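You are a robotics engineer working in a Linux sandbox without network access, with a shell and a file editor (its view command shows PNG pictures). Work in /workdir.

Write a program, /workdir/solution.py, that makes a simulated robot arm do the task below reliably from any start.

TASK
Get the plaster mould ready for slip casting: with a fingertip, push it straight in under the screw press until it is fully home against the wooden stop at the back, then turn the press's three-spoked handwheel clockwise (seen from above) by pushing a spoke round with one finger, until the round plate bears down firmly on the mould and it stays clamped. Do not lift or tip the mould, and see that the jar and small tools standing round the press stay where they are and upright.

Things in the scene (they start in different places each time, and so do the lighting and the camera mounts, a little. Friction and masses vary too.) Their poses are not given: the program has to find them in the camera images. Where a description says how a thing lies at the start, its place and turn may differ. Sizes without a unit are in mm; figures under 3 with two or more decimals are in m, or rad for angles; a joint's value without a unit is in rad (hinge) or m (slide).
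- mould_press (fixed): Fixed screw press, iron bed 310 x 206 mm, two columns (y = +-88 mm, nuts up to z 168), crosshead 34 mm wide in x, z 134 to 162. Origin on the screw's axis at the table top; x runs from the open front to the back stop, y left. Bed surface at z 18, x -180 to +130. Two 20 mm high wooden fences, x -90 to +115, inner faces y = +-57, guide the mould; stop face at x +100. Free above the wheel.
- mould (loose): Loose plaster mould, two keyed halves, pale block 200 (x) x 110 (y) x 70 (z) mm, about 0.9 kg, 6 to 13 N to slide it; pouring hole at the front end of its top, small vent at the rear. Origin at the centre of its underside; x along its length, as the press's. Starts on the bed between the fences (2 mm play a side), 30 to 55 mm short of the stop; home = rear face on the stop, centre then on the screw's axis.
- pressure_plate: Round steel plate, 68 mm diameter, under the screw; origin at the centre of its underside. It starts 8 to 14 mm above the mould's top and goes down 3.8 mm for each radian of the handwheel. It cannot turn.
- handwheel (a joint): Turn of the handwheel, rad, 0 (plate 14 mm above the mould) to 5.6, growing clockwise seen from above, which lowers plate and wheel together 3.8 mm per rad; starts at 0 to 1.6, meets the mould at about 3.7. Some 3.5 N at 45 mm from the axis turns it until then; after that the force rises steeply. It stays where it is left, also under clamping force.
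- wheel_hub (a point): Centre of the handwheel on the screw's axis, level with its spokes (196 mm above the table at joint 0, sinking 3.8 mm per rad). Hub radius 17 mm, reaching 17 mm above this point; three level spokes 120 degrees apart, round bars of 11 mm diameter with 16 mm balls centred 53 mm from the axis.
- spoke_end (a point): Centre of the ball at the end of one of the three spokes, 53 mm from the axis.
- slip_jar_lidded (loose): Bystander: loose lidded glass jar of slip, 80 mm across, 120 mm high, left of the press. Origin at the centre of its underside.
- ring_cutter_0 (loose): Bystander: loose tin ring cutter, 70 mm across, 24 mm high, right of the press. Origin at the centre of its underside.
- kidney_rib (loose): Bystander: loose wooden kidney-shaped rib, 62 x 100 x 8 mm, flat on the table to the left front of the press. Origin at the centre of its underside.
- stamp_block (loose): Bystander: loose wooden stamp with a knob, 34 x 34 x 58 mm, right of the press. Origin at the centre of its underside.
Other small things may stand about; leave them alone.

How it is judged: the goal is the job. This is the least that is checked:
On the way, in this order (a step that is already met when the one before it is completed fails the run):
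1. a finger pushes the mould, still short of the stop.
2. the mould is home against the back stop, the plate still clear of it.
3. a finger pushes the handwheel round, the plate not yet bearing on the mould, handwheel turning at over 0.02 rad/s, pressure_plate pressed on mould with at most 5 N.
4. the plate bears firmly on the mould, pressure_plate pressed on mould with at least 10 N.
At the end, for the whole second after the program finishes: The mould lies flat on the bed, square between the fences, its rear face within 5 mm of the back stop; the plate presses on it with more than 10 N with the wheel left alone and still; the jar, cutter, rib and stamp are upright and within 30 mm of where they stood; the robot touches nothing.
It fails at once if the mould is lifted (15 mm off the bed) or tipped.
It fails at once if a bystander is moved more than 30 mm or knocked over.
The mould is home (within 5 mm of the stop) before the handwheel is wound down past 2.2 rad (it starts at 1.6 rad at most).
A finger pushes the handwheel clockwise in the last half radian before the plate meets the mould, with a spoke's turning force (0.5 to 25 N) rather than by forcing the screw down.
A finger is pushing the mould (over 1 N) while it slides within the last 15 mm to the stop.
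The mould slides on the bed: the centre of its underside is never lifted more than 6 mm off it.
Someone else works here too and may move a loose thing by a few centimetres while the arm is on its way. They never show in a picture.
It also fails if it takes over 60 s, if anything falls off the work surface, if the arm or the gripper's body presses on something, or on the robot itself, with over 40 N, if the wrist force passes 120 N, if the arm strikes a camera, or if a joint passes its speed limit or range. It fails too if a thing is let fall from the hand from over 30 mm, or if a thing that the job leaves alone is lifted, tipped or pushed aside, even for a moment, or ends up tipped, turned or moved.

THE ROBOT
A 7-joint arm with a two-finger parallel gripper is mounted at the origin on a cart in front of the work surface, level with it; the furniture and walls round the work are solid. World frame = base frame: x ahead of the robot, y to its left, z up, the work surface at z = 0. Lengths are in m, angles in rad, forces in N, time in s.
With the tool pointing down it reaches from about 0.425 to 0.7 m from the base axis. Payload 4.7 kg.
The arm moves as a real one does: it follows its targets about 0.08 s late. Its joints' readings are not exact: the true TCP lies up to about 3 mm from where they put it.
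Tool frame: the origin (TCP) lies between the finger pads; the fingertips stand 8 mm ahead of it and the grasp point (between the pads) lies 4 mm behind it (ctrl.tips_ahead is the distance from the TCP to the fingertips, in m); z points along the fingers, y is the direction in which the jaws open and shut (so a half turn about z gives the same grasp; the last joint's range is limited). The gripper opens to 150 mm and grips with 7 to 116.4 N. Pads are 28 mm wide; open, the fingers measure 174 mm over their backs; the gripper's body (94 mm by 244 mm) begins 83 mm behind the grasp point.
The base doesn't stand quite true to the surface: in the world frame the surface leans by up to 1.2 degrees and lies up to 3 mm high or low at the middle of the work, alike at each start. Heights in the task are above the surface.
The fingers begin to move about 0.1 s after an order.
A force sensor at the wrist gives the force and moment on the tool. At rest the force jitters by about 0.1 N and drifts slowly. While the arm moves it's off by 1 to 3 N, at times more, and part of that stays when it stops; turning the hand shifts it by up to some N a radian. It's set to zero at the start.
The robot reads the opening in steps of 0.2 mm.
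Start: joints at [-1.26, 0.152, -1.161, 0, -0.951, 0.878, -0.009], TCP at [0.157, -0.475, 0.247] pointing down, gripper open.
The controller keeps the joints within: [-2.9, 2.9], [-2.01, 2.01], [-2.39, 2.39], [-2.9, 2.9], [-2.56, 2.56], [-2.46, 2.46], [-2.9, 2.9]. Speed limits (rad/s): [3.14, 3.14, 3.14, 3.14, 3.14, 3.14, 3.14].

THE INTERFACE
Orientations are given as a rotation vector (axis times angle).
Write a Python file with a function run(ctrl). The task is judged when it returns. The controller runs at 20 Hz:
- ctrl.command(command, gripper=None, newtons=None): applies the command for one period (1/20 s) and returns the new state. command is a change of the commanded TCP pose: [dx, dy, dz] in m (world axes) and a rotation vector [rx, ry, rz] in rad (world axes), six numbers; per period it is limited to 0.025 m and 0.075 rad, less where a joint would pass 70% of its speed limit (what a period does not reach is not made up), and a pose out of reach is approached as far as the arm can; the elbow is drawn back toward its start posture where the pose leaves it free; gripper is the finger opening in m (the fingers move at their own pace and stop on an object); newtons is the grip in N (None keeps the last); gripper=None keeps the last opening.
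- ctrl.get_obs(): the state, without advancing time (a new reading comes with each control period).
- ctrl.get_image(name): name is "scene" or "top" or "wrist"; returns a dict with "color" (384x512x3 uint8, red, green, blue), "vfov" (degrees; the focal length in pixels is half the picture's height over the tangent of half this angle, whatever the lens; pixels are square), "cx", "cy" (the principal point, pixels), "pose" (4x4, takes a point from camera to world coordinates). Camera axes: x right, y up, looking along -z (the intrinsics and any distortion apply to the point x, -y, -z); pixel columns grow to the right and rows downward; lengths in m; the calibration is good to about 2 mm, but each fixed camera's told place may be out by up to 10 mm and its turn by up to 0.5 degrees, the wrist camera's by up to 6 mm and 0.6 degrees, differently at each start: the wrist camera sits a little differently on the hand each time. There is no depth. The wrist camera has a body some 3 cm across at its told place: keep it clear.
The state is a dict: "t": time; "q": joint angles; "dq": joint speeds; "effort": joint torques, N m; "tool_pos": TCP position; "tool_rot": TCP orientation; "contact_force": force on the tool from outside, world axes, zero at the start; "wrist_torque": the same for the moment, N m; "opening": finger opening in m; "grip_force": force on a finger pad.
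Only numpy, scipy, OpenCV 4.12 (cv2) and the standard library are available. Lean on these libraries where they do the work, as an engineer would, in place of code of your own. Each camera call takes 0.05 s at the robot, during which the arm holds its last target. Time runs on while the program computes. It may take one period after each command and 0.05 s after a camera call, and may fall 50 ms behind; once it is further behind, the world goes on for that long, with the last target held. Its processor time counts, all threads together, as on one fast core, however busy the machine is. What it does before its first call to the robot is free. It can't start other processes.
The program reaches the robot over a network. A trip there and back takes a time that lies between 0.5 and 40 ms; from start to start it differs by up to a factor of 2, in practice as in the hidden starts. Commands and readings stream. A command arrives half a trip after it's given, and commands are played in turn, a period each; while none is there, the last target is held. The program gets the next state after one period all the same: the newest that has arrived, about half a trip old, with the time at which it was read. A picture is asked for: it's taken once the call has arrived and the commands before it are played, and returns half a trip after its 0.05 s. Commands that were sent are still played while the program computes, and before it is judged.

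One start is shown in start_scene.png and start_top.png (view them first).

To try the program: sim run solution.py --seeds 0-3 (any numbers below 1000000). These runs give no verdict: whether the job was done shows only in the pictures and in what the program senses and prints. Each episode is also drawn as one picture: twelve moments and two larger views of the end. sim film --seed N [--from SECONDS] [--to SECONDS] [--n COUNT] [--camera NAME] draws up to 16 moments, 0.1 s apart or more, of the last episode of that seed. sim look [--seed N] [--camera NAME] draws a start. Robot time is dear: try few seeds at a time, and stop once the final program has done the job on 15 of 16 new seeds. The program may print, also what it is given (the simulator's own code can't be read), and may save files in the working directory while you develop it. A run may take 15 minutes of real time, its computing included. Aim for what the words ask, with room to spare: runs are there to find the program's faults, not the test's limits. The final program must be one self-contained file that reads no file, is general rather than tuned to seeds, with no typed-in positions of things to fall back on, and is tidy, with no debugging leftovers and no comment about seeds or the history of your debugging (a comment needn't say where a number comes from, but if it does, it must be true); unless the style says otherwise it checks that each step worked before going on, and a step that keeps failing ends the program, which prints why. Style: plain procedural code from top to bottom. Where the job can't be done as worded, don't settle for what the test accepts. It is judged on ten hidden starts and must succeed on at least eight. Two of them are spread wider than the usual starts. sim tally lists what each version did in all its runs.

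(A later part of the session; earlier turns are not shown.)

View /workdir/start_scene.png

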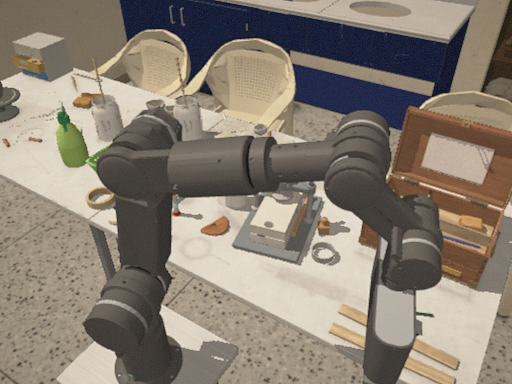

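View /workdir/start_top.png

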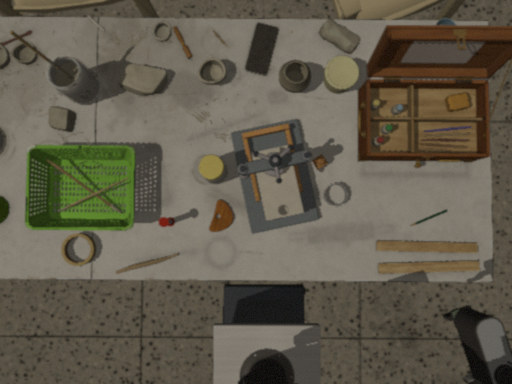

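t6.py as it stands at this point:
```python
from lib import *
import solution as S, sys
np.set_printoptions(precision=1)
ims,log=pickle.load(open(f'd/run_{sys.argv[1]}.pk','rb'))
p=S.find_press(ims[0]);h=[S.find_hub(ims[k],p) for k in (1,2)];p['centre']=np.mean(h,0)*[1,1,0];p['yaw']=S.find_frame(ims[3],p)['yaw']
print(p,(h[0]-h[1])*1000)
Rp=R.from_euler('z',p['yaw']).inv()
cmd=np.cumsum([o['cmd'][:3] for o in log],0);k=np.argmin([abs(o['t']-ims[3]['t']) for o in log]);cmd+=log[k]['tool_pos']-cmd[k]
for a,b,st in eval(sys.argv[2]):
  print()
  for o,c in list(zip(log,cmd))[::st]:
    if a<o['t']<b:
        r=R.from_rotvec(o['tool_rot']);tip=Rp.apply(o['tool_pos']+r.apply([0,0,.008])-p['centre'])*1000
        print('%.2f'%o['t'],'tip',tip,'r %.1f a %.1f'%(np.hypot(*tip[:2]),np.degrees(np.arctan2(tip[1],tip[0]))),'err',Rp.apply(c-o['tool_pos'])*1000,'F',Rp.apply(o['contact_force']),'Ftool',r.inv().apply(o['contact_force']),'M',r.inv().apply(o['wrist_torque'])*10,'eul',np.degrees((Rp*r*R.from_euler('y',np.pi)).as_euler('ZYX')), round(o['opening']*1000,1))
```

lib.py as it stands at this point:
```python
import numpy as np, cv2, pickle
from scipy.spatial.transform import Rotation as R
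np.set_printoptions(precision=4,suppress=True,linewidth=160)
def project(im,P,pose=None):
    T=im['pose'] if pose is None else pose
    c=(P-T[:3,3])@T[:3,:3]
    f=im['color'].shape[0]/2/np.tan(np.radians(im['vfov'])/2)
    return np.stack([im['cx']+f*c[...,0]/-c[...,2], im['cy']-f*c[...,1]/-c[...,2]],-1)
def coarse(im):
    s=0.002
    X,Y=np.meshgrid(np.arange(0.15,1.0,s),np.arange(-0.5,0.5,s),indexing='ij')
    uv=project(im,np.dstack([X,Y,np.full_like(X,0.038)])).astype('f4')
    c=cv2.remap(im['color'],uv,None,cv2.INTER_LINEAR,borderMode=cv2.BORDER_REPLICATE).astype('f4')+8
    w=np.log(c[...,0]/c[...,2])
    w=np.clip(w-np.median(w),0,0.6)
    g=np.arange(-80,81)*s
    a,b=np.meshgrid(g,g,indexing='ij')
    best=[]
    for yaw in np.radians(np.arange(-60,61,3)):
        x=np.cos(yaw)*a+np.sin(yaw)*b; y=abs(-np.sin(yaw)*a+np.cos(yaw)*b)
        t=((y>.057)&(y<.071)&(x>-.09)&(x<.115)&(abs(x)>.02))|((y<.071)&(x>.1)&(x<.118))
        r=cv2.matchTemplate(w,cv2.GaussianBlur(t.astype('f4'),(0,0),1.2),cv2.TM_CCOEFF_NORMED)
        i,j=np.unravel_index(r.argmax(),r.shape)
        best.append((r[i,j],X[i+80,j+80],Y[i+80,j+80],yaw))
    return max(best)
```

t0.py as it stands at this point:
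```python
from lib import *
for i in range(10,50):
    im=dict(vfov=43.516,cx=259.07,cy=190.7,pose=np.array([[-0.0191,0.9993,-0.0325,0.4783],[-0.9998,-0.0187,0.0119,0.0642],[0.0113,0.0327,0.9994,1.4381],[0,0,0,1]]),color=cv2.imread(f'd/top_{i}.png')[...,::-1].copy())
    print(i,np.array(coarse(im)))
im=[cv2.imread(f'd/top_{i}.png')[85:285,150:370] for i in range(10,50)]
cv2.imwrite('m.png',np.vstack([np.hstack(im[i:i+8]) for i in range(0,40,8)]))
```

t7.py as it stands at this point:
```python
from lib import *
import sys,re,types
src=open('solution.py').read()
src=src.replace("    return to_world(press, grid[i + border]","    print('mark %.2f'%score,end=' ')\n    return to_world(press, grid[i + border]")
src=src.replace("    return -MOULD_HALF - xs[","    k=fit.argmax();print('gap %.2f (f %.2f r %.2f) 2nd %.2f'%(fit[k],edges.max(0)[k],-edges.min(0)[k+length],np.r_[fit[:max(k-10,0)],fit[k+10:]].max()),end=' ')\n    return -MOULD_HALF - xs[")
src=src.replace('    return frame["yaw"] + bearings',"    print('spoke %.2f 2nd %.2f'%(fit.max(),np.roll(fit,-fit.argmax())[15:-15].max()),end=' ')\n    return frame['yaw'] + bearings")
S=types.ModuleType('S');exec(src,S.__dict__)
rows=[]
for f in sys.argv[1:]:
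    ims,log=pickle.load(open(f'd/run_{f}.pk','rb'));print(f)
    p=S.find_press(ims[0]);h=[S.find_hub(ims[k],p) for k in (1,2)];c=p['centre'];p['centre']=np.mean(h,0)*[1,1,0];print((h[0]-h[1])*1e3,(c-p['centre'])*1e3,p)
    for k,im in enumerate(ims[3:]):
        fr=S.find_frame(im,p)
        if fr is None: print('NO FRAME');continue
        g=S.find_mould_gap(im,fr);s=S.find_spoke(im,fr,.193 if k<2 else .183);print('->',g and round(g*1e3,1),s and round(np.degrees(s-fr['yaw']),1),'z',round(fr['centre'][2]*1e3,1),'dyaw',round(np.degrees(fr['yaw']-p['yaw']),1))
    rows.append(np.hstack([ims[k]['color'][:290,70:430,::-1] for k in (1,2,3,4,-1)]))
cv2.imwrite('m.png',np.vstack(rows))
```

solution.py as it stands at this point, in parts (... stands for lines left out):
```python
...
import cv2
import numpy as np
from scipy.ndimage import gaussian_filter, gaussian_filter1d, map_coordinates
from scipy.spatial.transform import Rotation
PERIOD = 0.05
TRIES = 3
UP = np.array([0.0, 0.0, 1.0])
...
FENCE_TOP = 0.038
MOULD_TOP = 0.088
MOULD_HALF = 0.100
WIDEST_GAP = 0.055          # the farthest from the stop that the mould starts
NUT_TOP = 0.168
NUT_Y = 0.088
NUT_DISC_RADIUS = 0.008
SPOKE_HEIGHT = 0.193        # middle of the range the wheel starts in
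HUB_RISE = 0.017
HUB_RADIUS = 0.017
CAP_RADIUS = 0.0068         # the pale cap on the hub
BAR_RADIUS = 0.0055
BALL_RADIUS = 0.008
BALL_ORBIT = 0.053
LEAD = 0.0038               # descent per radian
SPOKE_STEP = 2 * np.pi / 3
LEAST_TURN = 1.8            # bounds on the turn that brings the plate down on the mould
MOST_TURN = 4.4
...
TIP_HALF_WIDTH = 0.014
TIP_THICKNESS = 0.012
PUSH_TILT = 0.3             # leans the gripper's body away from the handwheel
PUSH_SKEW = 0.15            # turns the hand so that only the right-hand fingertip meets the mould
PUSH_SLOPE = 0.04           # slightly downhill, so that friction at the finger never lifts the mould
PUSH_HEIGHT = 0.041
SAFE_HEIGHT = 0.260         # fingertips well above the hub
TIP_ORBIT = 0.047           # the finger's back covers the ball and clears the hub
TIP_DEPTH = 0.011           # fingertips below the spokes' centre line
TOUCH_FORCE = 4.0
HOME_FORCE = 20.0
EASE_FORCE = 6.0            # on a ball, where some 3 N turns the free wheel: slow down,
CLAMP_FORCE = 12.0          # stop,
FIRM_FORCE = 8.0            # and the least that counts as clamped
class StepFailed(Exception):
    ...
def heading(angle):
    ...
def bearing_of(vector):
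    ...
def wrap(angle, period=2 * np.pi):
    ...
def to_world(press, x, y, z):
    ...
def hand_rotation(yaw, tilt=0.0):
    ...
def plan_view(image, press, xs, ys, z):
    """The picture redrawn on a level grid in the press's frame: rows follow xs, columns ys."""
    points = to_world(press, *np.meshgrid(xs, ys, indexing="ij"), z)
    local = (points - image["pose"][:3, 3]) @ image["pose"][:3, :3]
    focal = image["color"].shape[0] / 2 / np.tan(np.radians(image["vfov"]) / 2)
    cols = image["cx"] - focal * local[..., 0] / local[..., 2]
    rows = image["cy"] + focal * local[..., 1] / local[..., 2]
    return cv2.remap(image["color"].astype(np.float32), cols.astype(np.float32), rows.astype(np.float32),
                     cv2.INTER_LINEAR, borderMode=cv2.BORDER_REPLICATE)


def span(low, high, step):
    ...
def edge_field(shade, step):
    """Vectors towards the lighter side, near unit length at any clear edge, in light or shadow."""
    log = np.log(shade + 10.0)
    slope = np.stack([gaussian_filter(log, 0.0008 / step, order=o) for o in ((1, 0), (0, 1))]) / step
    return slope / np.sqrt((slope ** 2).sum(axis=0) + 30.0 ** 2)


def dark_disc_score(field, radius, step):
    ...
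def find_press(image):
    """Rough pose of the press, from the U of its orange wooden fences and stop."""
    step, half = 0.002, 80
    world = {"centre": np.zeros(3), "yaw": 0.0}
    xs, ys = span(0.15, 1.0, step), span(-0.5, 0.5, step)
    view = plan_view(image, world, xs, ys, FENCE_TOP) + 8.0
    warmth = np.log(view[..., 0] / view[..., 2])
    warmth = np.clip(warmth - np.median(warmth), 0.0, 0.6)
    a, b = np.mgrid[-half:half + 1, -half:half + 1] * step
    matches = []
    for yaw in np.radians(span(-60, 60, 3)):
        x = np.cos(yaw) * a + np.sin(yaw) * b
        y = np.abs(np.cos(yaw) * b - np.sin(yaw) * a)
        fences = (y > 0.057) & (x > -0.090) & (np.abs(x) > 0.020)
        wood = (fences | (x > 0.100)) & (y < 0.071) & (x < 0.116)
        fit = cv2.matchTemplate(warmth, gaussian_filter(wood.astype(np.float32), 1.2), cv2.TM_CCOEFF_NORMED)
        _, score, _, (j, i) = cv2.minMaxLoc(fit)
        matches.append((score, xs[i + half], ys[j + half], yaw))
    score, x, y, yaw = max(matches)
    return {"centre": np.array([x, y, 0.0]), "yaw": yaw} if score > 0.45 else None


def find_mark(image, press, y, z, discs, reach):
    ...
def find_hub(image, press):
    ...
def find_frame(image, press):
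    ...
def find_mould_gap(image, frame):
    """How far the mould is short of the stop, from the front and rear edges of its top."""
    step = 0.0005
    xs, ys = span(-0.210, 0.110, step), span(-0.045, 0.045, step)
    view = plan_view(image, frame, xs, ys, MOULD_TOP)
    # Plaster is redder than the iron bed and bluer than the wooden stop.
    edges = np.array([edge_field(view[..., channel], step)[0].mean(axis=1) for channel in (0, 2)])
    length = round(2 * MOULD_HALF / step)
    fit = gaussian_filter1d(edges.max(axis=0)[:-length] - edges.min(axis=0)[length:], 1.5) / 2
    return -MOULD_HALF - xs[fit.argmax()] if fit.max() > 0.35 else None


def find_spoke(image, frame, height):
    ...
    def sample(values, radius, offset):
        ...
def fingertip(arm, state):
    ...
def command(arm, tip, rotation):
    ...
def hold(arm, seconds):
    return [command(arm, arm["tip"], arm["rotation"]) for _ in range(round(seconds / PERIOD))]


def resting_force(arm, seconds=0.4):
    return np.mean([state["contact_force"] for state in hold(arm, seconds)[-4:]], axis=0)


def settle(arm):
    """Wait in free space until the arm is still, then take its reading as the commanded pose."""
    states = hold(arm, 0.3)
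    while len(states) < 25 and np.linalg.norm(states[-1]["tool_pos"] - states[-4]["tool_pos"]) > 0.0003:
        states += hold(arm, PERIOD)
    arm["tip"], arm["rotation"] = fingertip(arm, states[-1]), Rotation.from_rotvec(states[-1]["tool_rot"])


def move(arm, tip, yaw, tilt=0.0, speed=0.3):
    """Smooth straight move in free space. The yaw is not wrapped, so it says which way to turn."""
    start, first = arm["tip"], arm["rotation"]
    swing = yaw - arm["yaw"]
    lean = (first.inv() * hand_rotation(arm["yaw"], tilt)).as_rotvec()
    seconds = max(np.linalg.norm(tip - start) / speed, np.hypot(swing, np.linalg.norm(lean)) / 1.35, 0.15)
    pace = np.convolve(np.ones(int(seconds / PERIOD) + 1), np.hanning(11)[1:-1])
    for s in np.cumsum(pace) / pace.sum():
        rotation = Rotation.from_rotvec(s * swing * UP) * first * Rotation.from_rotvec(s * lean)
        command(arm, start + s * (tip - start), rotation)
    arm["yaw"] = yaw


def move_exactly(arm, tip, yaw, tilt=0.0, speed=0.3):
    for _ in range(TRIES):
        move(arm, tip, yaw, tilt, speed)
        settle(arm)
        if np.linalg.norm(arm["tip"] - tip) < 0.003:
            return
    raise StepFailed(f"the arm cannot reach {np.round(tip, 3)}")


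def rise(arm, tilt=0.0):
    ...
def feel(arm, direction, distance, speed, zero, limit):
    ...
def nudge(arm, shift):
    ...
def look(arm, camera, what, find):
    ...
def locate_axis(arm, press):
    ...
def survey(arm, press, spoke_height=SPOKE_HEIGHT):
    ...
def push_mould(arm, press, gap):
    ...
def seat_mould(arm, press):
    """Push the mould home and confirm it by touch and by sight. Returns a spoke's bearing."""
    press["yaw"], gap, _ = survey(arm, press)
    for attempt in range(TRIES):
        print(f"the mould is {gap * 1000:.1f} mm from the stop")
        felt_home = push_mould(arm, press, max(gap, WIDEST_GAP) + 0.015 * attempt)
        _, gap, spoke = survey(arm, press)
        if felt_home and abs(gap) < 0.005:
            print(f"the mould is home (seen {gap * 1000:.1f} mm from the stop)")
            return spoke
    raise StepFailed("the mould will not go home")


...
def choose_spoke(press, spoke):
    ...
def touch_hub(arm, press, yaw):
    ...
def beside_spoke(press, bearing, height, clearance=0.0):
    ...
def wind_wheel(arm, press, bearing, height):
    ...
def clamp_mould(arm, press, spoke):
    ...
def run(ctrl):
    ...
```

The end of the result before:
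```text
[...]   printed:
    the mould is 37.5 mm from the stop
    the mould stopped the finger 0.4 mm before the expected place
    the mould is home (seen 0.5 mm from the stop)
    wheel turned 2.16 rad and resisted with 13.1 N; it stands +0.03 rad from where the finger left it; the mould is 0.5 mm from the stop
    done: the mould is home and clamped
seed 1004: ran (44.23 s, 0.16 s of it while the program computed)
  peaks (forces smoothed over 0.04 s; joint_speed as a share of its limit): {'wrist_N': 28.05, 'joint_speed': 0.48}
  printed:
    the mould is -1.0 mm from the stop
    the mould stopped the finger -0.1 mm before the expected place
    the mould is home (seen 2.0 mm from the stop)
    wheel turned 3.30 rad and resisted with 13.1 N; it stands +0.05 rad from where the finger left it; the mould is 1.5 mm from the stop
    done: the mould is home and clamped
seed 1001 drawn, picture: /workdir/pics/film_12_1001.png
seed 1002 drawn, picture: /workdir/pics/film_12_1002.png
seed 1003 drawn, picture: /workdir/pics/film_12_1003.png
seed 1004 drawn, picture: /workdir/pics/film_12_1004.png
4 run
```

```bash
cd /workdir; cat solution.py wrap.txt > dev.py; sim run dev.py --seeds 1001 | tee o1; sim run dev.py --seeds 1004 | tee o2; a=$(grep -o 'run_.....' o1|cut -c5-); b=$(grep -o 'run_.....' o2|cut -c5-); python3 t7.py $a $b; python3 t6.py $a "[(24,33,2)]" | cut -c1-110
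```

View /workdir/m.png

```text
seed 1001: ran (31.74 s, 0.3 s of it while the program computed)
  peaks (forces smoothed over 0.04 s; joint_speed as a share of its limit): {'wrist_N': 29.27, 'joint_speed': 0.49}
  printed:
    the mould is 55.5 mm from the stop
    the mould stopped the finger 0.2 mm before the expected place
    the mould is home (seen 1.5 mm from the stop)
    stopped: the arm cannot reach [0.554 0.095 0.22 ]
    d/run_33602.pk
seed 1001 drawn, picture: /workdir/pics/film_13_1001.png
1 run
seed 1004: ran (44.43 s, 0.36 s of it while the program computed)
  peaks (forces smoothed over 0.04 s; joint_speed as a share of its limit): {'wrist_N': 29.6, 'joint_speed': 0.48}
  printed:
    the mould is -1.0 mm from the stop
    the mould stopped the finger -0.1 mm before the expected place
    the mould is home (seen 1.5 mm from the stop)
    wheel turned 3.30 rad and resisted with 13.4 N; it stands +0.06 rad from where the finger left it; the mould is 2.0 mm from the stop
    done: the mould is home and clamped
    d/run_987cb.pk
seed 1004 drawn, picture: /workdir/pics/film_14_1004.png
1 run
33602
mark 0.95 mark 0.91 [-6.8352  5.7035  0.    ] [ -0.2682 -14.3698   0.    ] {'centre': array([0.6063, 0.0704, 0.    ]), 'yaw': np.float64(0.20943951023931956)}
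mark 0.98 mark 0.98 gap 0.86 (f 0.93 r 0.81) 2nd 0.46 spoke 0.73 2nd 0.34 -> 55.5 106.0 z -12.1 dyaw 1.0
mark 0.98 mark 0.99 gap 0.97 (f 0.99 r 0.98) 2nd 0.27 spoke 0.78 2nd 0.29 -> 1.5 106.0 z -12.0 dyaw 1.0
987cb
mark 0.95 mark 0.95 [-0.6584  6.5434  0.    ] [ -3.2947 -15.0983   0.    ] {'centre': array([0.5313, 0.0471, 0.    ]), 'yaw': np.float64(-0.05235987755982989)}
mark 0.95 mark 0.96 gap 0.87 (f 0.81 r 0.97) 2nd 0.47 spoke 0.61 2nd 0.42 -> -1.0 94.0 z -6.0 dyaw -0.7
mark 0.95 mark 0.97 gap 0.95 (f 0.98 r 0.95) 2nd 0.24 spoke 0.69 2nd 0.32 -> 2.0 95.0 z -6.9 dyaw -0.5
mark 0.96 mark 0.96 gap 0.95 (f 0.97 r 0.96) 2nd 0.24 spoke 0.75 2nd 0.36 -> 2.0 29.0 z -5.9 dyaw -0.5
{'centre': array([0.6, 0.1, 0. ]), 'yaw': np.float64(0.22708473753044256)} [-6.8  5.7  0. ]

24.10 tip [ -1.8  -0.1 259.7] r 1.8 a -176.6 err [ 2.9 -0.1 -4.9] F [-0.3 -0.2 -0. ] Ftool [0.1 0.4 0. ] M [-0
24.20 tip [  1.2  -0.7 257.2] r 1.4 a -28.9 err [ -0.    0.5 -10. ] F [0.3 0.1 2.8] Ftool [ 0.  -0.3 -2.8] M [
24.30 tip [  0.5  -0.5 245.7] r 0.7 a -43.1 err [ 0.6  0.3 -7.4] F [-0.2  0.3 -1.5] Ftool [-0.4  0.1  1.5] M [
24.40 tip [  0.1  -0.4 236.8] r 0.4 a -72.5 err [ 1.   0.2 -6.1] F [-0.5 -1.6  0. ] Ftool [ 1.4  0.9 -0. ] M [
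24.50 tip [ -0.3  -0.3 229.4] r 0.5 a -139.5 err [ 1.5  0.1 -3.2] F [-0.1 -1.  -0.5] Ftool [0.9 0.4 0.5] M [0.
24.60 tip [ -0.6  -0.2 224.9] r 0.6 a -165.7 err [ 1.7 -0.  -0.1] F [ 0.  -1.1 -0.9] Ftool [1.1 0.3 0.9] M [0.
24.70 tip [ -0.5  -0.  223.8] r 0.5 a -176.4 err [ 1.6 -0.2  0.9] F [ 0.2 -0.7 -0.6] Ftool [0.7 0.1 0.6] M [0.
24.80 tip [ -0.2   0.  224.1] r 0.2 a 174.0 err [ 1.3 -0.2  0.6] F [ 0.3 -0.7  0.2] Ftool [ 0.8 -0.1 -0.2] M [
24.90 tip [ -0.1   0.  224.2] r 0.1 a 155.0 err [ 1.2 -0.2  0.6] F [-0.1 -0.7 -0.1] Ftool [0.7 0.2 0.1] M [0.1
25.00 tip [  0.    0.  224.2] r 0.0 a 72.3 err [ 1.1 -0.2  0.5] F [-0.1 -0.6 -0.1] Ftool [0.5 0.2 0.1] M [ 0.2
25.10 tip [  0.1   0.  224.2] r 0.1 a 23.0 err [ 1.1 -0.2  0.6] F [ 0.1 -0.8 -0.1] Ftool [0.8 0.1 0.1] M [0.2 
25.20 tip [  0.2   0.  224.2] r 0.2 a 9.6 err [ 1.  -0.2 -0.1] F [-0.1 -0.9 -0.1] Ftool [0.8 0.3 0.1] M [0.1 0
25.30 tip [  0.1   0.  223.9] r 0.1 a 25.4 err [ 1.1 -0.2 -0.9] F [-0.  -0.8  0.5] Ftool [ 0.8  0.3 -0.5] M [0
25.40 tip [ -0.4   0.1 222.1] r 0.5 a 167.1 err [ 1.6 -0.3 -0.3] F [ 0.1 -1.2 -0.1] Ftool [1.2 0.2 0.1] M [ 0.
25.50 tip [ -0.5   0.1 220.8] r 0.5 a 169.5 err [ 1.7 -0.3 -0.2] F [ 0.5 -0.7  0.6] Ftool [ 0.8 -0.2 -0.6] M [
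25.60 tip [ -0.6   0.1 219.4] r 0.6 a 169.9 err [ 1.8 -0.3  0. ] F [-0.1 -0.6 -0.1] Ftool [0.5 0.2 0.1] M [ 0.
25.70 tip [ -0.6   0.1 218.5] r 0.6 a 169.7 err [ 1.8 -0.3 -0.4] F [ 0.  -0.4  0.2] Ftool [ 0.4  0.1 -0.2] M [
25.80 tip [ -0.6   0.1 217.5] r 0.6 a 169.4 err [ 1.8 -0.3 -0.5] F [ 0.2 -0.2  0. ] Ftool [ 0.2 -0.1 -0. ] M [
25.90 tip [ -0.7   0.1 216.2] r 0.7 a 171.4 err [ 1.8 -0.3 -0.4] F [ 0.5 -0.4  0.1] Ftool [ 0.5 -0.3 -0.1] M [
26.00 tip [ -0.6   0.1 215. ] r 0.7 a 170.2 err [ 1.8 -0.3 -0.4] F [ 0.2 -1.   0.1] Ftool [ 1.   0.1 -0.1] M [
26.10 tip [ -0.7   0.1 213.8] r 0.7 a 170.5 err [ 1.8 -0.3 -0.4] F [-0.1 -0.7 -0.4] Ftool [0.7 0.3 0.4] M [0.2
26.20 tip [ -0.7   0.1 212.6] r 0.7 a 170.2 err [ 1.8 -0.3 -0.4] F [ 0.3 -0.5 -0.3] Ftool [ 0.6 -0.2  0.3] M [
26.30 tip [ -0.7   0.1 211.4] r 0.7 a 170.5 err [ 1.8 -0.3 -0.4] F [ 0.1 -0.4 -0.3] Ftool [ 0.4 -0.   0.3] M [
26.40 tip [ -0.7   0.1 210.2] r 0.7 a 170.5 err [ 1.8 -0.3 -0.4] F [ 0.1 -0.7 -0.1] Ftool [0.7 0.2 0.1] M [0.2
26.50 tip [ -0.7   0.1 209. ] r 0.7 a 170.6 err [ 1.8 -0.3 -0.4] F [-0.1 -0.6  0.1] Ftool [ 0.5  0.3 -0.1] M [
26.60 tip [ -0.7   0.1 207.8] r 0.7 a 170.1 err [ 1.8 -0.3 -0.4] F [ 0.2 -0.8 -0.1] Ftool [0.8 0.1 0.1] M [ 0.
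26.70 tip [ -0.6   0.1 207.7] r 0.6 a 170.9 err [ 1.8 -0.3 -1.4] F [-1.2 -0.6  6.8] Ftool [ 0.3  1.3 -6.8] M [
26.80 tip [ -0.6   0.1 207.7] r 0.6 a 172.0 err [ 1.8 -0.3  3.6] F [-1.2 -0.5  6.7] Ftool [ 0.1  1.3 -6.7] M [
26.90 tip [ -0.7   0.1 207.8] r 0.7 a 171.3 err [ 1.8 -0.3  8.5] F [ 0.5 -0.5  1.5] Ftool [ 0.7 -0.3 -1.5] M [
27.00 tip [ -2.1   0.2 211.8] r 2.1 a 175.0 err [ 3.2 -0.4  9.4] F [-0.3 -0.1 -2.7] Ftool [0.  0.3 2.7] M [ 0.
27.10 tip [ -1.7   0.1 219.7] r 1.7 a 178.0 err [2.5 0.1 1.6] F [ 0.4 -0.8  1.1] Ftool [ 0.9 -0.2 -1.1] M [ 0.
27.20 tip [ -1.3  -0.  221.1] r 1.3 a -179.1 err [-0.3  2.   0.1] F [ 0.6 -0.5  0.5] Ftool [ 0.6 -0.4 -0.5] M 
27.30 tip [ -2.9   0.3 220.7] r 2.9 a 173.7 err [-4.   5.8  0.3] F [ 0.3 -2.6  0.2] Ftool [ 2.6  0.5 -0.2] M [
27.40 tip [ -4.8   4.5 221.1] r 6.6 a 136.7 err [-9.2  7.2 -0.1] F [ 2.1 -0.1 -0.5] Ftool [ 0.7 -1.9  0.5] M [
27.50 tip [-13.   10.6 220.6] r 16.7 a 140.9 err [-8.6  7.1  0.1] F [ 0.4 -1.3 -0.4] Ftool [1.4 0.  0.4] M [0.
27.60 tip [-22.8  17.3 220.5] r 28.6 a 142.9 err [-6.4  6.4  0.1] F [ 1.  -1.1  0.1] Ftool [ 1.3 -0.7 -0.1] M 
27.70 tip [-31.9  23.9 220.2] r 39.8 a 143.2 err [-4.6  5.4  0.2] F [ 0.1 -0.9 -0.7] Ftool [0.8 0.2 0.7] M [0.
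27.80 tip [-38.9  29.6 220. ] r 48.9 a 142.7 err [-2.8  3.8  0.3] F [-0.6 -1.2  0.1] Ftool [ 1.   0.9 -0.1] M 
27.90 tip [-43.9  34.1 220. ] r 55.6 a 142.1 err [-0.2  1.1  0.3] F [-0.7 -0.9  0. ] Ftool [ 0.6  0.9 -0. ] M 
28.00 tip [-46.1  37.1 219.8] r 59.2 a 141.1 err [ 1.6 -1.6  0.5] F [-0.3 -0.6 -0.4] Ftool [0.5 0.4 0.4] M [-0
28.10 tip [-46.3  38.7 219.5] r 60.4 a 140.1 err [ 1.8 -3.2  0.8] F [-0.1 -0.4 -0. ] Ftool [0.3 0.2 0. ] M [ 0
28.20 tip [-46.2  38.9 219.4] r 60.4 a 139.9 err [ 1.8 -3.3  0.8] F [-0.  -0.9 -0.1] Ftool [0.9 0.3 0.1] M [0.
28.30 tip [-46.2  38.8 219.3] r 60.3 a 140.0 err [ 1.8 -3.2  0.9] F [-0.  -0.4 -0.2] Ftool [0.3 0.1 0.2] M [ 0
28.40 tip [-46.3  38.  219.3] r 59.9 a 140.6 err [ 1.8 -2.6  0.9] F [-0.1 -0.8 -0.2] Ftool [0.8 0.3 0.2] M [ 0
28.50 tip [-46.4  37.2 219.3] r 59.4 a 141.3 err [ 2.1 -2.3  1. ] F [ 0.2 -0.7 -0.3] Ftool [0.7 0.  0.3] M [ 0
28.60 tip [-46.4  36.1 219.3] r 58.7 a 142.1 err [ 2.2 -2.3  1.2] F [ 0.2 -0.8  0.1] Ftool [ 0.8  0.  -0.1] M 
28.70 tip [-46.3  34.7 219.3] r 57.9 a 143.1 err [ 2.4 -1.8  1.2] F [ 0.4 -1.1  0.2] Ftool [ 1.2 -0.1 -0.2] M 
28.80 tip [-46.3  33.6 219.3] r 57.2 a 144.0 err [ 2.4 -0.9  1.3] F [ 0.3 -0.6 -0.1] Ftool [ 0.6 -0.1  0.1] M 
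28.90 tip [-46.3  32.6 219.3] r 56.6 a 144.8 err [2.4 0.  1.3] F [ 0.4 -0.3 -0.1] Ftool [ 0.4 -0.3  0.1] M [0.
29.00 tip [-46.2  31.8 219.3] r 56.1 a 145.5 err [2.3 0.8 1.3] F [-0.1 -0.5 -0.1] Ftool [0.5 0.2 0.1] M [0.1 0
29.10 tip [-46.3  31.3 219.3] r 55.9 a 146.0 err [2.5 1.3 1.3] F [ 0.6 -0.9  0.2] Ftool [ 1.1 -0.3 -0.2] M [ 0
29.20 tip [-46.6  31.  219.2] r 55.9 a 146.4 err [2.7 1.7 1.4] F [ 0.1 -0.7  0.1] Ftool [ 0.7  0.1 -0.1] M [ 0
29.30 tip [-46.7  30.8 219.2] r 55.9 a 146.6 err [2.8 1.8 1.4] F [ 0.1 -0.7  0.2] Ftool [ 0.7  0.1 -0.2] M [ 0
29.40 tip [-46.7  30.9 219.2] r 56.0 a 146.5 err [2.9 1.8 1.4] F [ 0.2 -0.8  0.1] Ftool [ 0.8  0.  -0.1] M [0.
29.50 tip [-46.7  31.8 219.1] r 56.5 a 145.8 err [3.  1.3 1.5] F [ 0.2 -1.1  0. ] Ftool [ 1.1  0.1 -0. ] M [0.
29.60 tip [-46.4  33.  219.1] r 56.9 a 144.6 err [2.9 1.7 1.6] F [ 0.4 -0.8  0.2] Ftool [ 0.9 -0.2 -0.2] M [ 0
29.70 tip [-46.2  34.9 219.2] r 57.9 a 142.9 err [3.1 1.5 1.8] F [ 0.3 -0.5 -0.2] Ftool [ 0.6 -0.1  0.2] M [0.
29.80 tip [-45.5  37.1 220. ] r 58.7 a 140.8 err [2.6 0.4 1. ] F [ 0.7 -0.6  0.2] Ftool [ 0.7 -0.5 -0.2] M [ 0
29.90 tip [-44.9  38.4 220.6] r 59.1 a 139.5 err [ 2.1 -0.8  0.5] F [ 0.1 -0.2  0.2] Ftool [ 0.2 -0.  -0.2] M 
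30.00 tip [-44.7  38.6 220.9] r 59.1 a 139.2 err [ 1.9 -1.   0.2] F [ 0.1 -0.7  0.2] Ftool [ 0.7  0.1 -0.2] M 
30.10 tip [-44.6  38.6 221. ] r 59.0 a 139.1 err [ 1.8 -1.   0. ] F [-0.4 -0.7  0.3] Ftool [ 0.5  0.6 -0.3] M 
30.20 tip [-44.6  38.6 220.6] r 59.0 a 139.1 err [ 1.8 -1.   0.5] F [-0.1 -1.1  0. ] Ftool [ 1.   0.4 -0. ] M 
30.30 tip [-44.5  38.6 220.3] r 58.9 a 139.1 err [ 1.7 -1.   0.8] F [ 0.2 -0.7 -0.1] Ftool [0.8 0.1 0.1] M [0.
30.40 tip [-44.5  38.6 220.2] r 58.9 a 139.1 err [ 1.7 -1.   0.9] F [ 0.2 -0.8  0.1] Ftool [ 0.8 -0.  -0.1] M
```

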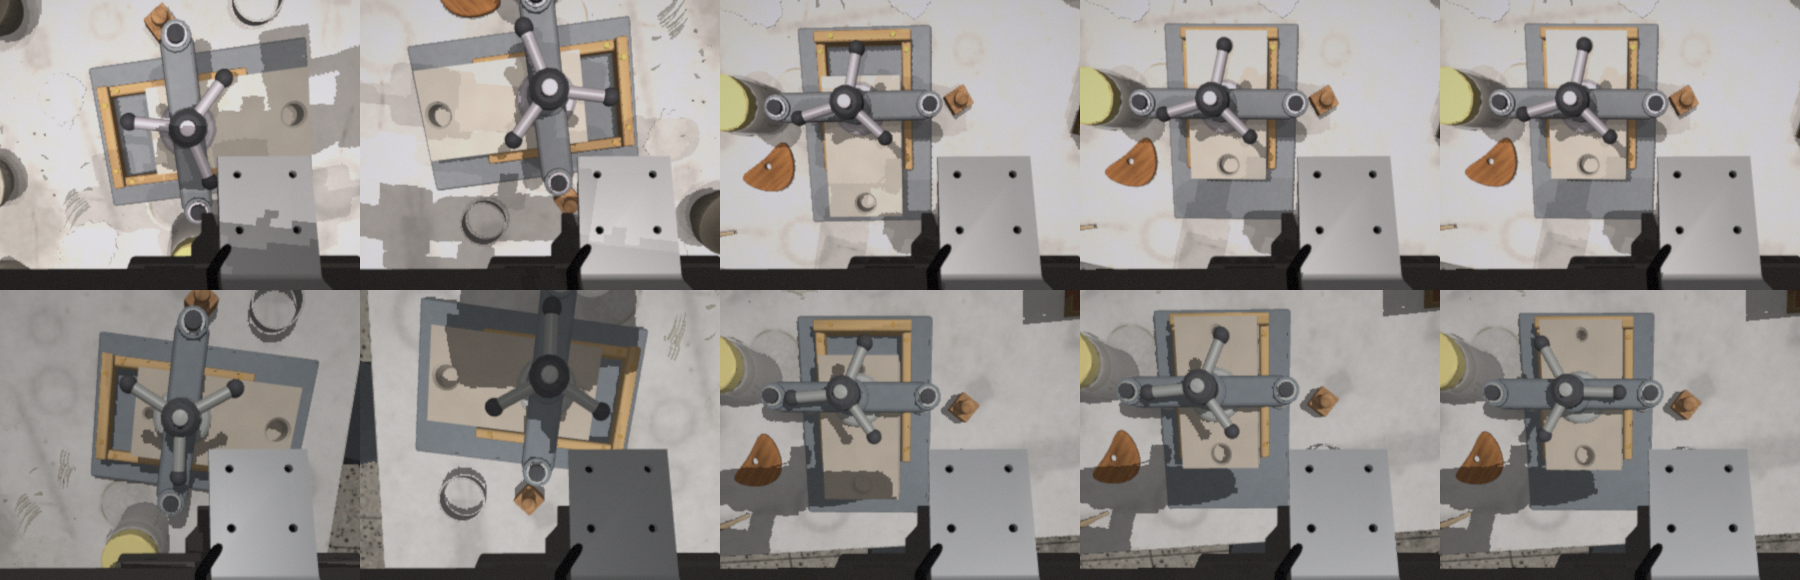

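```bash
cd /workdir; cat > t8.py <<'E'
from lib import *
import solution as S,glob
T=[];data=[]
for f in sorted(glob.glob('d/run_*.pk')):
    ims,log=pickle.load(open(f,'rb'))
    p=S.find_press(ims[0]);p['centre']=np.mean([S.find_hub(ims[k],p) for k in (1,2)],0)*[1,1,0]
    for im in ims[3:5]:
        fr=S.find_frame(im,p);data.append((f,im,fr))
        v=S.plan_view(im,fr,S.span(-.21,.12,.0005),S.span(-.032,.032,.0005),.088)
        c=np.log((v[...,0]+10)/(v[...,2]+10));c=np.clip(128+400*(c-np.median(c)),0,255)
        I=np.vstack([v[...,::-1],np.dstack([c]*3)]).astype('uint8');I[20:660:100,::4]=(0,0,255);T.append(I)
pickle.dump(data,open('d/mould.pk','wb'))
cv2.imwrite('m.png',np.hstack(T))
E
python3 t8.py
```

View /workdir/m.png

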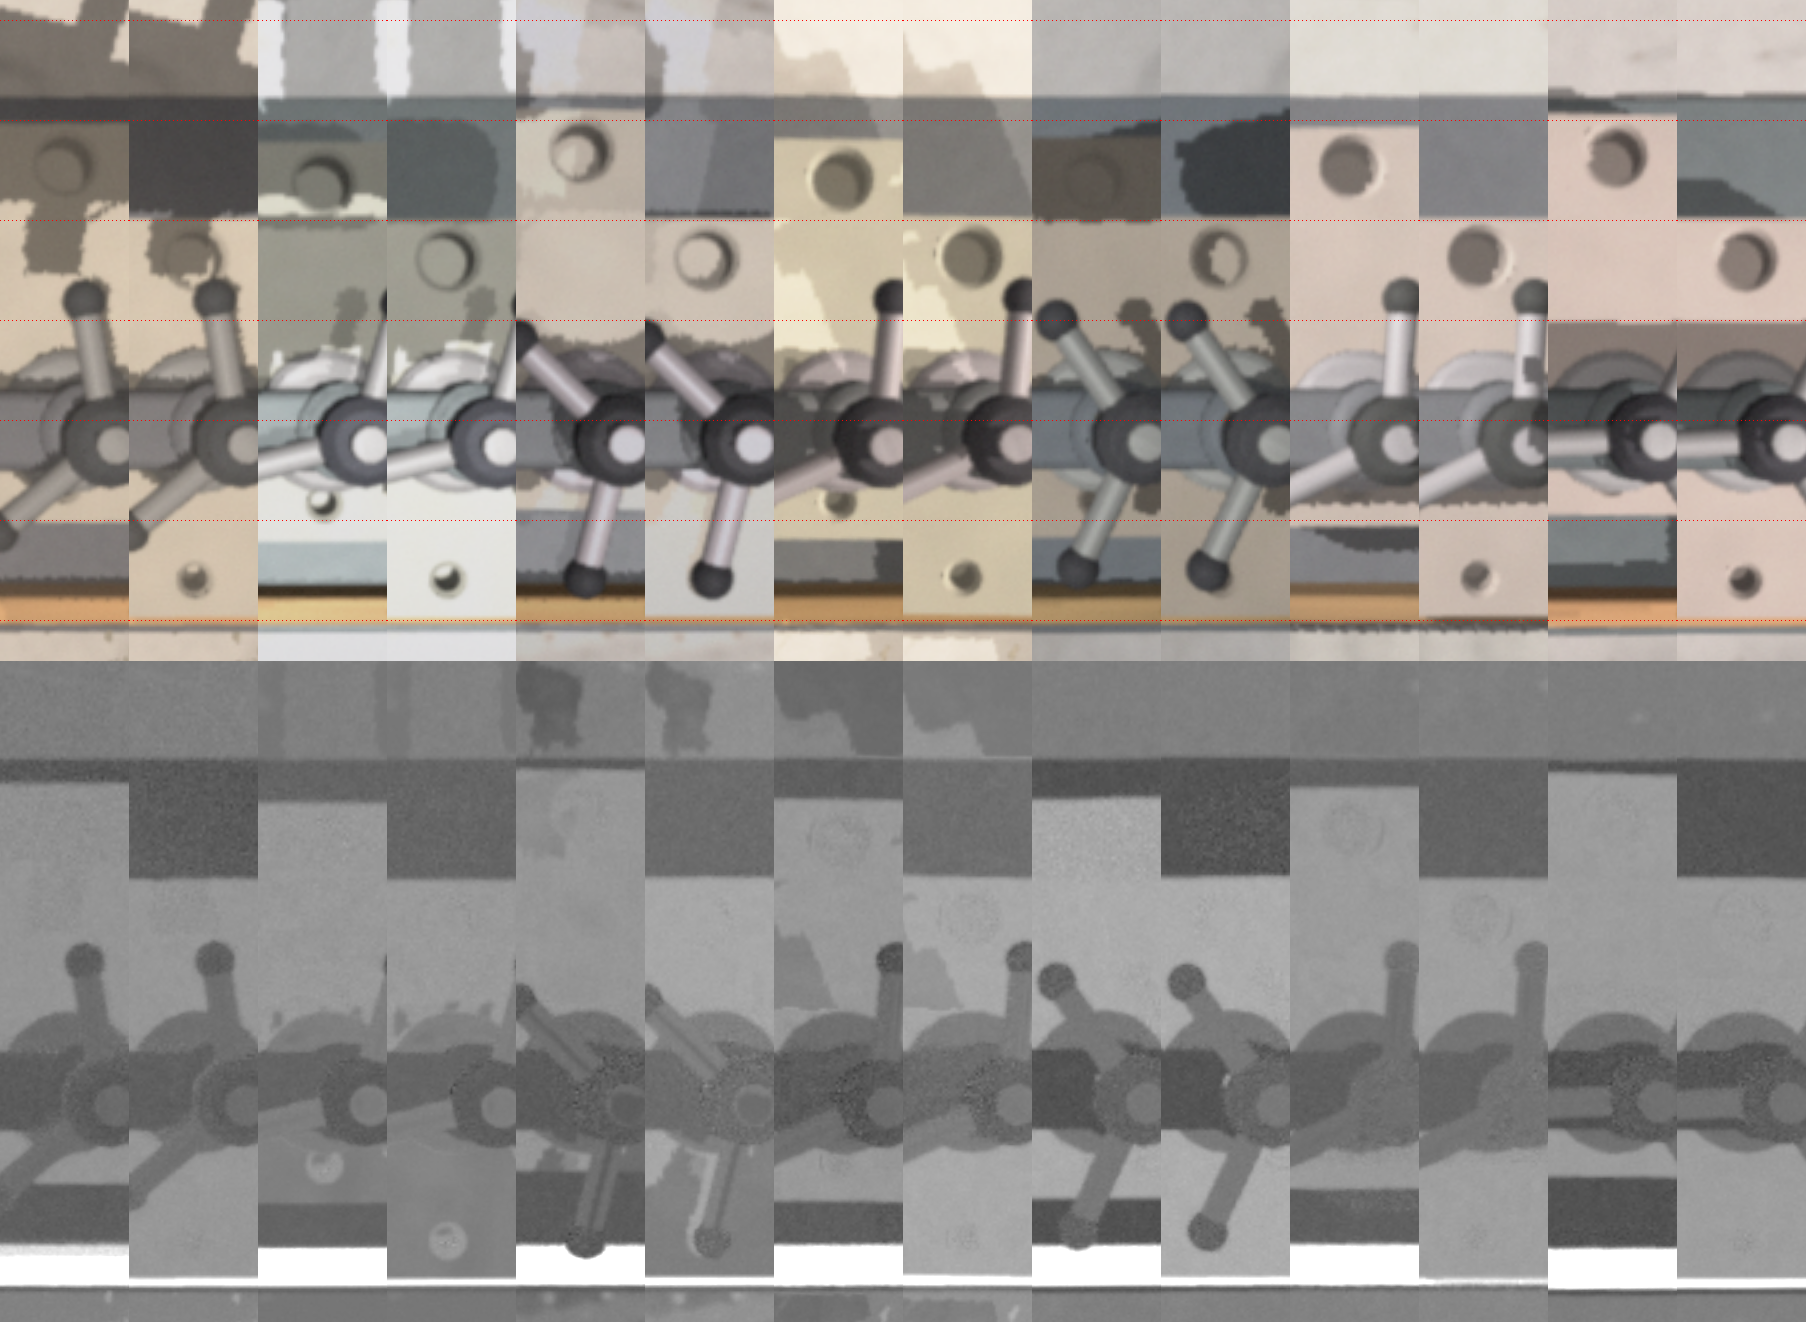

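```bash
cd /workdir; cat > edit.py <<'E'
s=open('solution.py').read()
def rep(a,b):
    global s
    assert s.count(a)==1,a
    s=s.replace(a,b)
def between(a,b,new):
    global s
    s=s[:s.index(a)]+new+s[s.index(b):]
rep('''    """The picture redrawn on a level grid in the press's frame: rows follow xs, columns ys."""''','''    """Log of the picture's colours on a level grid in the press's frame: rows follow xs, columns ys."""''')
rep('''    return cv2.remap(image["color"].astype(np.float32), cols.astype(np.float32), rows.astype(np.float32),
                     cv2.INTER_LINEAR, borderMode=cv2.BORDER_REPLICATE)
''','''    view = cv2.remap(image["color"].astype(np.float32), cols.astype(np.float32), rows.astype(np.float32),
                     cv2.INTER_LINEAR, borderMode=cv2.BORDER_REPLICATE)
    return np.log(view + 10.0)
''')
rep('''    log = np.log(shade + 10.0)
    slope = np.stack([gaussian_filter(log,''','''    slope = np.stack([gaussian_filter(shade,''')
rep('''FENCE_TOP) + 8.0
    warmth = np.log(view[..., 0] / view[..., 2])''','''FENCE_TOP)
    warmth = view[..., 0] - view[..., 2]''')
between('    view = plan_view(image, frame, xs, ys, MOULD_TOP)','    return -MOULD_HALF - xs[','''    red, _, blue = np.moveaxis(plan_view(image, frame, xs, ys, MOULD_TOP), 2, 0)
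    warmer, redder, bluer = (edge_field(shade, step)[0].mean(axis=1) for shade in (2 * (red - blue), red, blue))
    # Plaster is warmer in hue than the iron bed, whatever the shadows, and bluer than the wooden stop.
    front = 0.75 * warmer + 0.25 * redder
    rear = -np.minimum(warmer, bluer)
    length = round(2 * MOULD_HALF / step)
    fit = gaussian_filter1d(0.6 * front[:-length] + 0.4 * rear[length:], 1.5)
''')
between('def settle(arm)','def move(arm','''def arrive(arm):
    """Wait in free space for the arm to reach the commanded position. True if it does.

    If it stays away, the controller's target is not what was assumed, and the reading replaces it.
    """
    close = 0
    for _ in range(28):
        state = command(arm, arm["tip"], arm["rotation"])
        close = close + 1 if np.linalg.norm(fingertip(arm, state) - arm["tip"]) < 0.0025 else 0
        if close == 5:
            return True
    arm["tip"], arm["rotation"] = fingertip(arm, state), Rotation.from_rotvec(state["tool_rot"])
    return False


''')
rep('''        settle(arm)
        if np.linalg.norm(arm["tip"] - tip) < 0.003:
''','''        if arrive(arm) or np.linalg.norm(arm["tip"] - tip) < 0.005:
''')
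rep("        settle(arm)\n","        arrive(arm)\n")
rep("0.015 * attempt","0.020 * attempt")
open('solution.py','w').write(s)
E
python3 edit.py; sed -i 's/edges.max(0)\[k\],-edges.min(0)\[k+length\]/front[k],rear[k+length]/' t7.py; python3 t7.py $(ls d | grep -o 'run_.....' | cut -c5-) | cut -c1-130
cat > t0.py <<'E'
from lib import *
import solution as S
for i in range(10,50):
    im=dict(vfov=43.516,cx=259.07,cy=190.7,pose=np.array([[-0.0191,0.9993,-0.0325,0.4783],[-0.9998,-0.0187,0.0119,0.0642],[0.0113,0.0327,0.9994,1.4381],[0,0,0,1]]),color=cv2.imread(f'd/top_{i}.png')[...,::-1].copy())
    p=S.find_press(im);c=coarse(im);print(round(np.hypot(*(p['centre'][:2]-c[1:3]))*1e3),round(np.degrees(p['yaw']-c[3])),end='; ')
E
python3 t0.py
```

```text
28d74
mark 0.83 mark 0.92 [7.7528 7.7714 0.    ] [-7.724   8.5419  0.    ] {'centre': array([0.6377, 0.1055, 0.    ]), 'yaw': np.float64
mark 0.94 mark 0.96 gap 0.82 (f 0.93 r 0.70) 2nd 0.40 spoke 0.76 2nd 0.29 -> 49.0 70.0 z -10.0 dyaw 0.8
mark 0.95 mark 0.96 gap 0.91 (f 0.92 r 0.96) 2nd 0.37 spoke 0.76 2nd 0.29 -> 1.5 70.0 z -11.0 dyaw 0.8
mark 0.95 mark 0.96 gap 0.91 (f 0.92 r 0.96) 2nd 0.38 spoke 0.78 2nd 0.36 -> 1.5 28.0 z -10.0 dyaw 0.8
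3015c
mark 0.86 mark 0.92 [ 1.9368 -0.7063  0.    ] [ 2.0391 14.6169  0.    ] {'centre': array([0.526 , 0.0094, 0.    ]), 'yaw': np.floa
mark 0.95 mark 0.98 gap 0.84 (f 0.89 r 0.84) 2nd 0.47 spoke 0.78 2nd 0.36 -> 39.5 43.0 z -7.0 dyaw -0.3
mark 0.95 mark 0.98 gap 0.92 (f 0.91 r 0.98) 2nd 0.27 spoke 0.77 2nd 0.34 -> 1.0 42.0 z -6.9 dyaw -0.3
mark 0.96 mark 0.98 gap 0.92 (f 0.91 r 0.98) 2nd 0.40 spoke 0.77 2nd 0.39 -> 1.0 28.0 z -6.9 dyaw -0.3
33602
mark 0.95 mark 0.91 [-6.8352  5.7035  0.    ] [ -0.2682 -14.3698   0.    ] {'centre': array([0.6063, 0.0704, 0.    ]), 'yaw': np.f
mark 0.98 mark 0.98 gap 0.84 (f 0.92 r 0.79) 2nd 0.40 spoke 0.72 2nd 0.33 -> 55.5 106.0 z -12.1 dyaw 1.0
mark 0.98 mark 0.99 gap 0.94 (f 0.95 r 0.98) 2nd 0.39 spoke 0.78 2nd 0.29 -> 2.0 106.0 z -12.0 dyaw 1.0
7c44e
mark 0.94 mark 0.92 [-3.0872  3.9331  0.    ] [ 2.0173 -9.858   0.    ] {'centre': array([0.672 , 0.1259, 0.    ]), 'yaw': np.floa
mark 0.95 mark 0.96 gap 0.92 (f 0.94 r 0.96) 2nd 0.39 spoke 0.72 2nd 0.30 -> 41.0 54.0 z -8.8 dyaw 1.8
mark 0.95 mark 0.96 gap 0.93 (f 0.93 r 0.98) 2nd 0.40 spoke 0.72 2nd 0.28 -> 2.5 54.0 z -7.8 dyaw 2.0
mark 0.94 mark 0.94 gap 0.93 (f 0.93 r 0.98) 2nd 0.36 spoke 0.76 2nd 0.33 -> 2.0 28.0 z -8.8 dyaw 1.8
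987cb
mark 0.95 mark 0.95 [-0.6584  6.5434  0.    ] [ -3.2947 -15.0983   0.    ] {'centre': array([0.5313, 0.0471, 0.    ]), 'yaw': np.f
mark 0.95 mark 0.96 gap 0.71 (f 0.73 r 0.74) 2nd 0.54 spoke 0.61 2nd 0.42 -> 41.5 94.0 z -6.0 dyaw -0.7
mark 0.95 mark 0.97 gap 0.94 (f 0.96 r 0.95) 2nd 0.34 spoke 0.69 2nd 0.32 -> 2.0 95.0 z -6.9 dyaw -0.5
mark 0.96 mark 0.96 gap 0.95 (f 0.97 r 0.96) 2nd 0.34 spoke 0.75 2nd 0.36 -> 2.0 29.0 z -5.9 dyaw -0.5
a14d2
mark 0.92 mark 0.92 [1.  1.5 0. ] [ -2.   -13.75   0.  ] {'centre': array([ 0.588 , -0.0262,  0.    ]), 'yaw': np.float64(0.0)}
mark 0.95 mark 0.94 gap 0.91 (f 0.93 r 0.95) 2nd 0.42 spoke 0.76 2nd 0.28 -> 46.5 56.0 z -6.9 dyaw 1.2
mark 0.95 mark 0.94 gap 0.95 (f 0.94 r 0.99) 2nd 0.18 spoke 0.75 2nd 0.25 -> 1.5 56.0 z -7.9 dyaw 1.2
mark 0.95 mark 0.94 gap 0.95 (f 0.95 r 0.99) 2nd 0.18 spoke 0.72 2nd 0.35 -> 1.5 29.0 z -6.8 dyaw 1.2
fd042
mark 0.91 mark 0.90 [-2.3708 10.4704  0.    ] [-12.631   -4.6389   0.    ] {'centre': array([ 0.5546, -0.0614,  0.    ]), 'yaw': n
mark 0.96 mark 0.96 gap 0.89 (f 0.95 r 0.88) 2nd 0.40 spoke 0.72 2nd 0.44 -> 53.5 33.0 z -13.1 dyaw -0.8
mark 0.95 mark 0.96 gap 0.94 (f 0.96 r 0.97) 2nd 0.39 spoke 0.76 2nd 0.39 -> 1.5 33.0 z -13.1 dyaw -0.8
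mark 0.96 mark 0.97 gap 0.94 (f 0.96 r 0.97) 2nd 0.40 spoke 0.74 2nd 0.37 -> 1.5 29.0 z -13.1 dyaw -0.8
2 0; 0 0; 2 0; 0 0; 0 0; 2 0; 0 0; 2 0; 0 0; 0 0; 2 0; 2 0; 2 0; 0 0; 0 0; 2 0; 0 0; 2 0; 3 0; 2 0; 0 0; 0 0; 2 0; 0 0; 0 0; 0 0; 2 0; 2 0; 2 0; 2 0; 3 0; 3 0; 2 0; 0 0; 2 0; 0 0; 2 0; 2 0; 0 0; 2 0;
```

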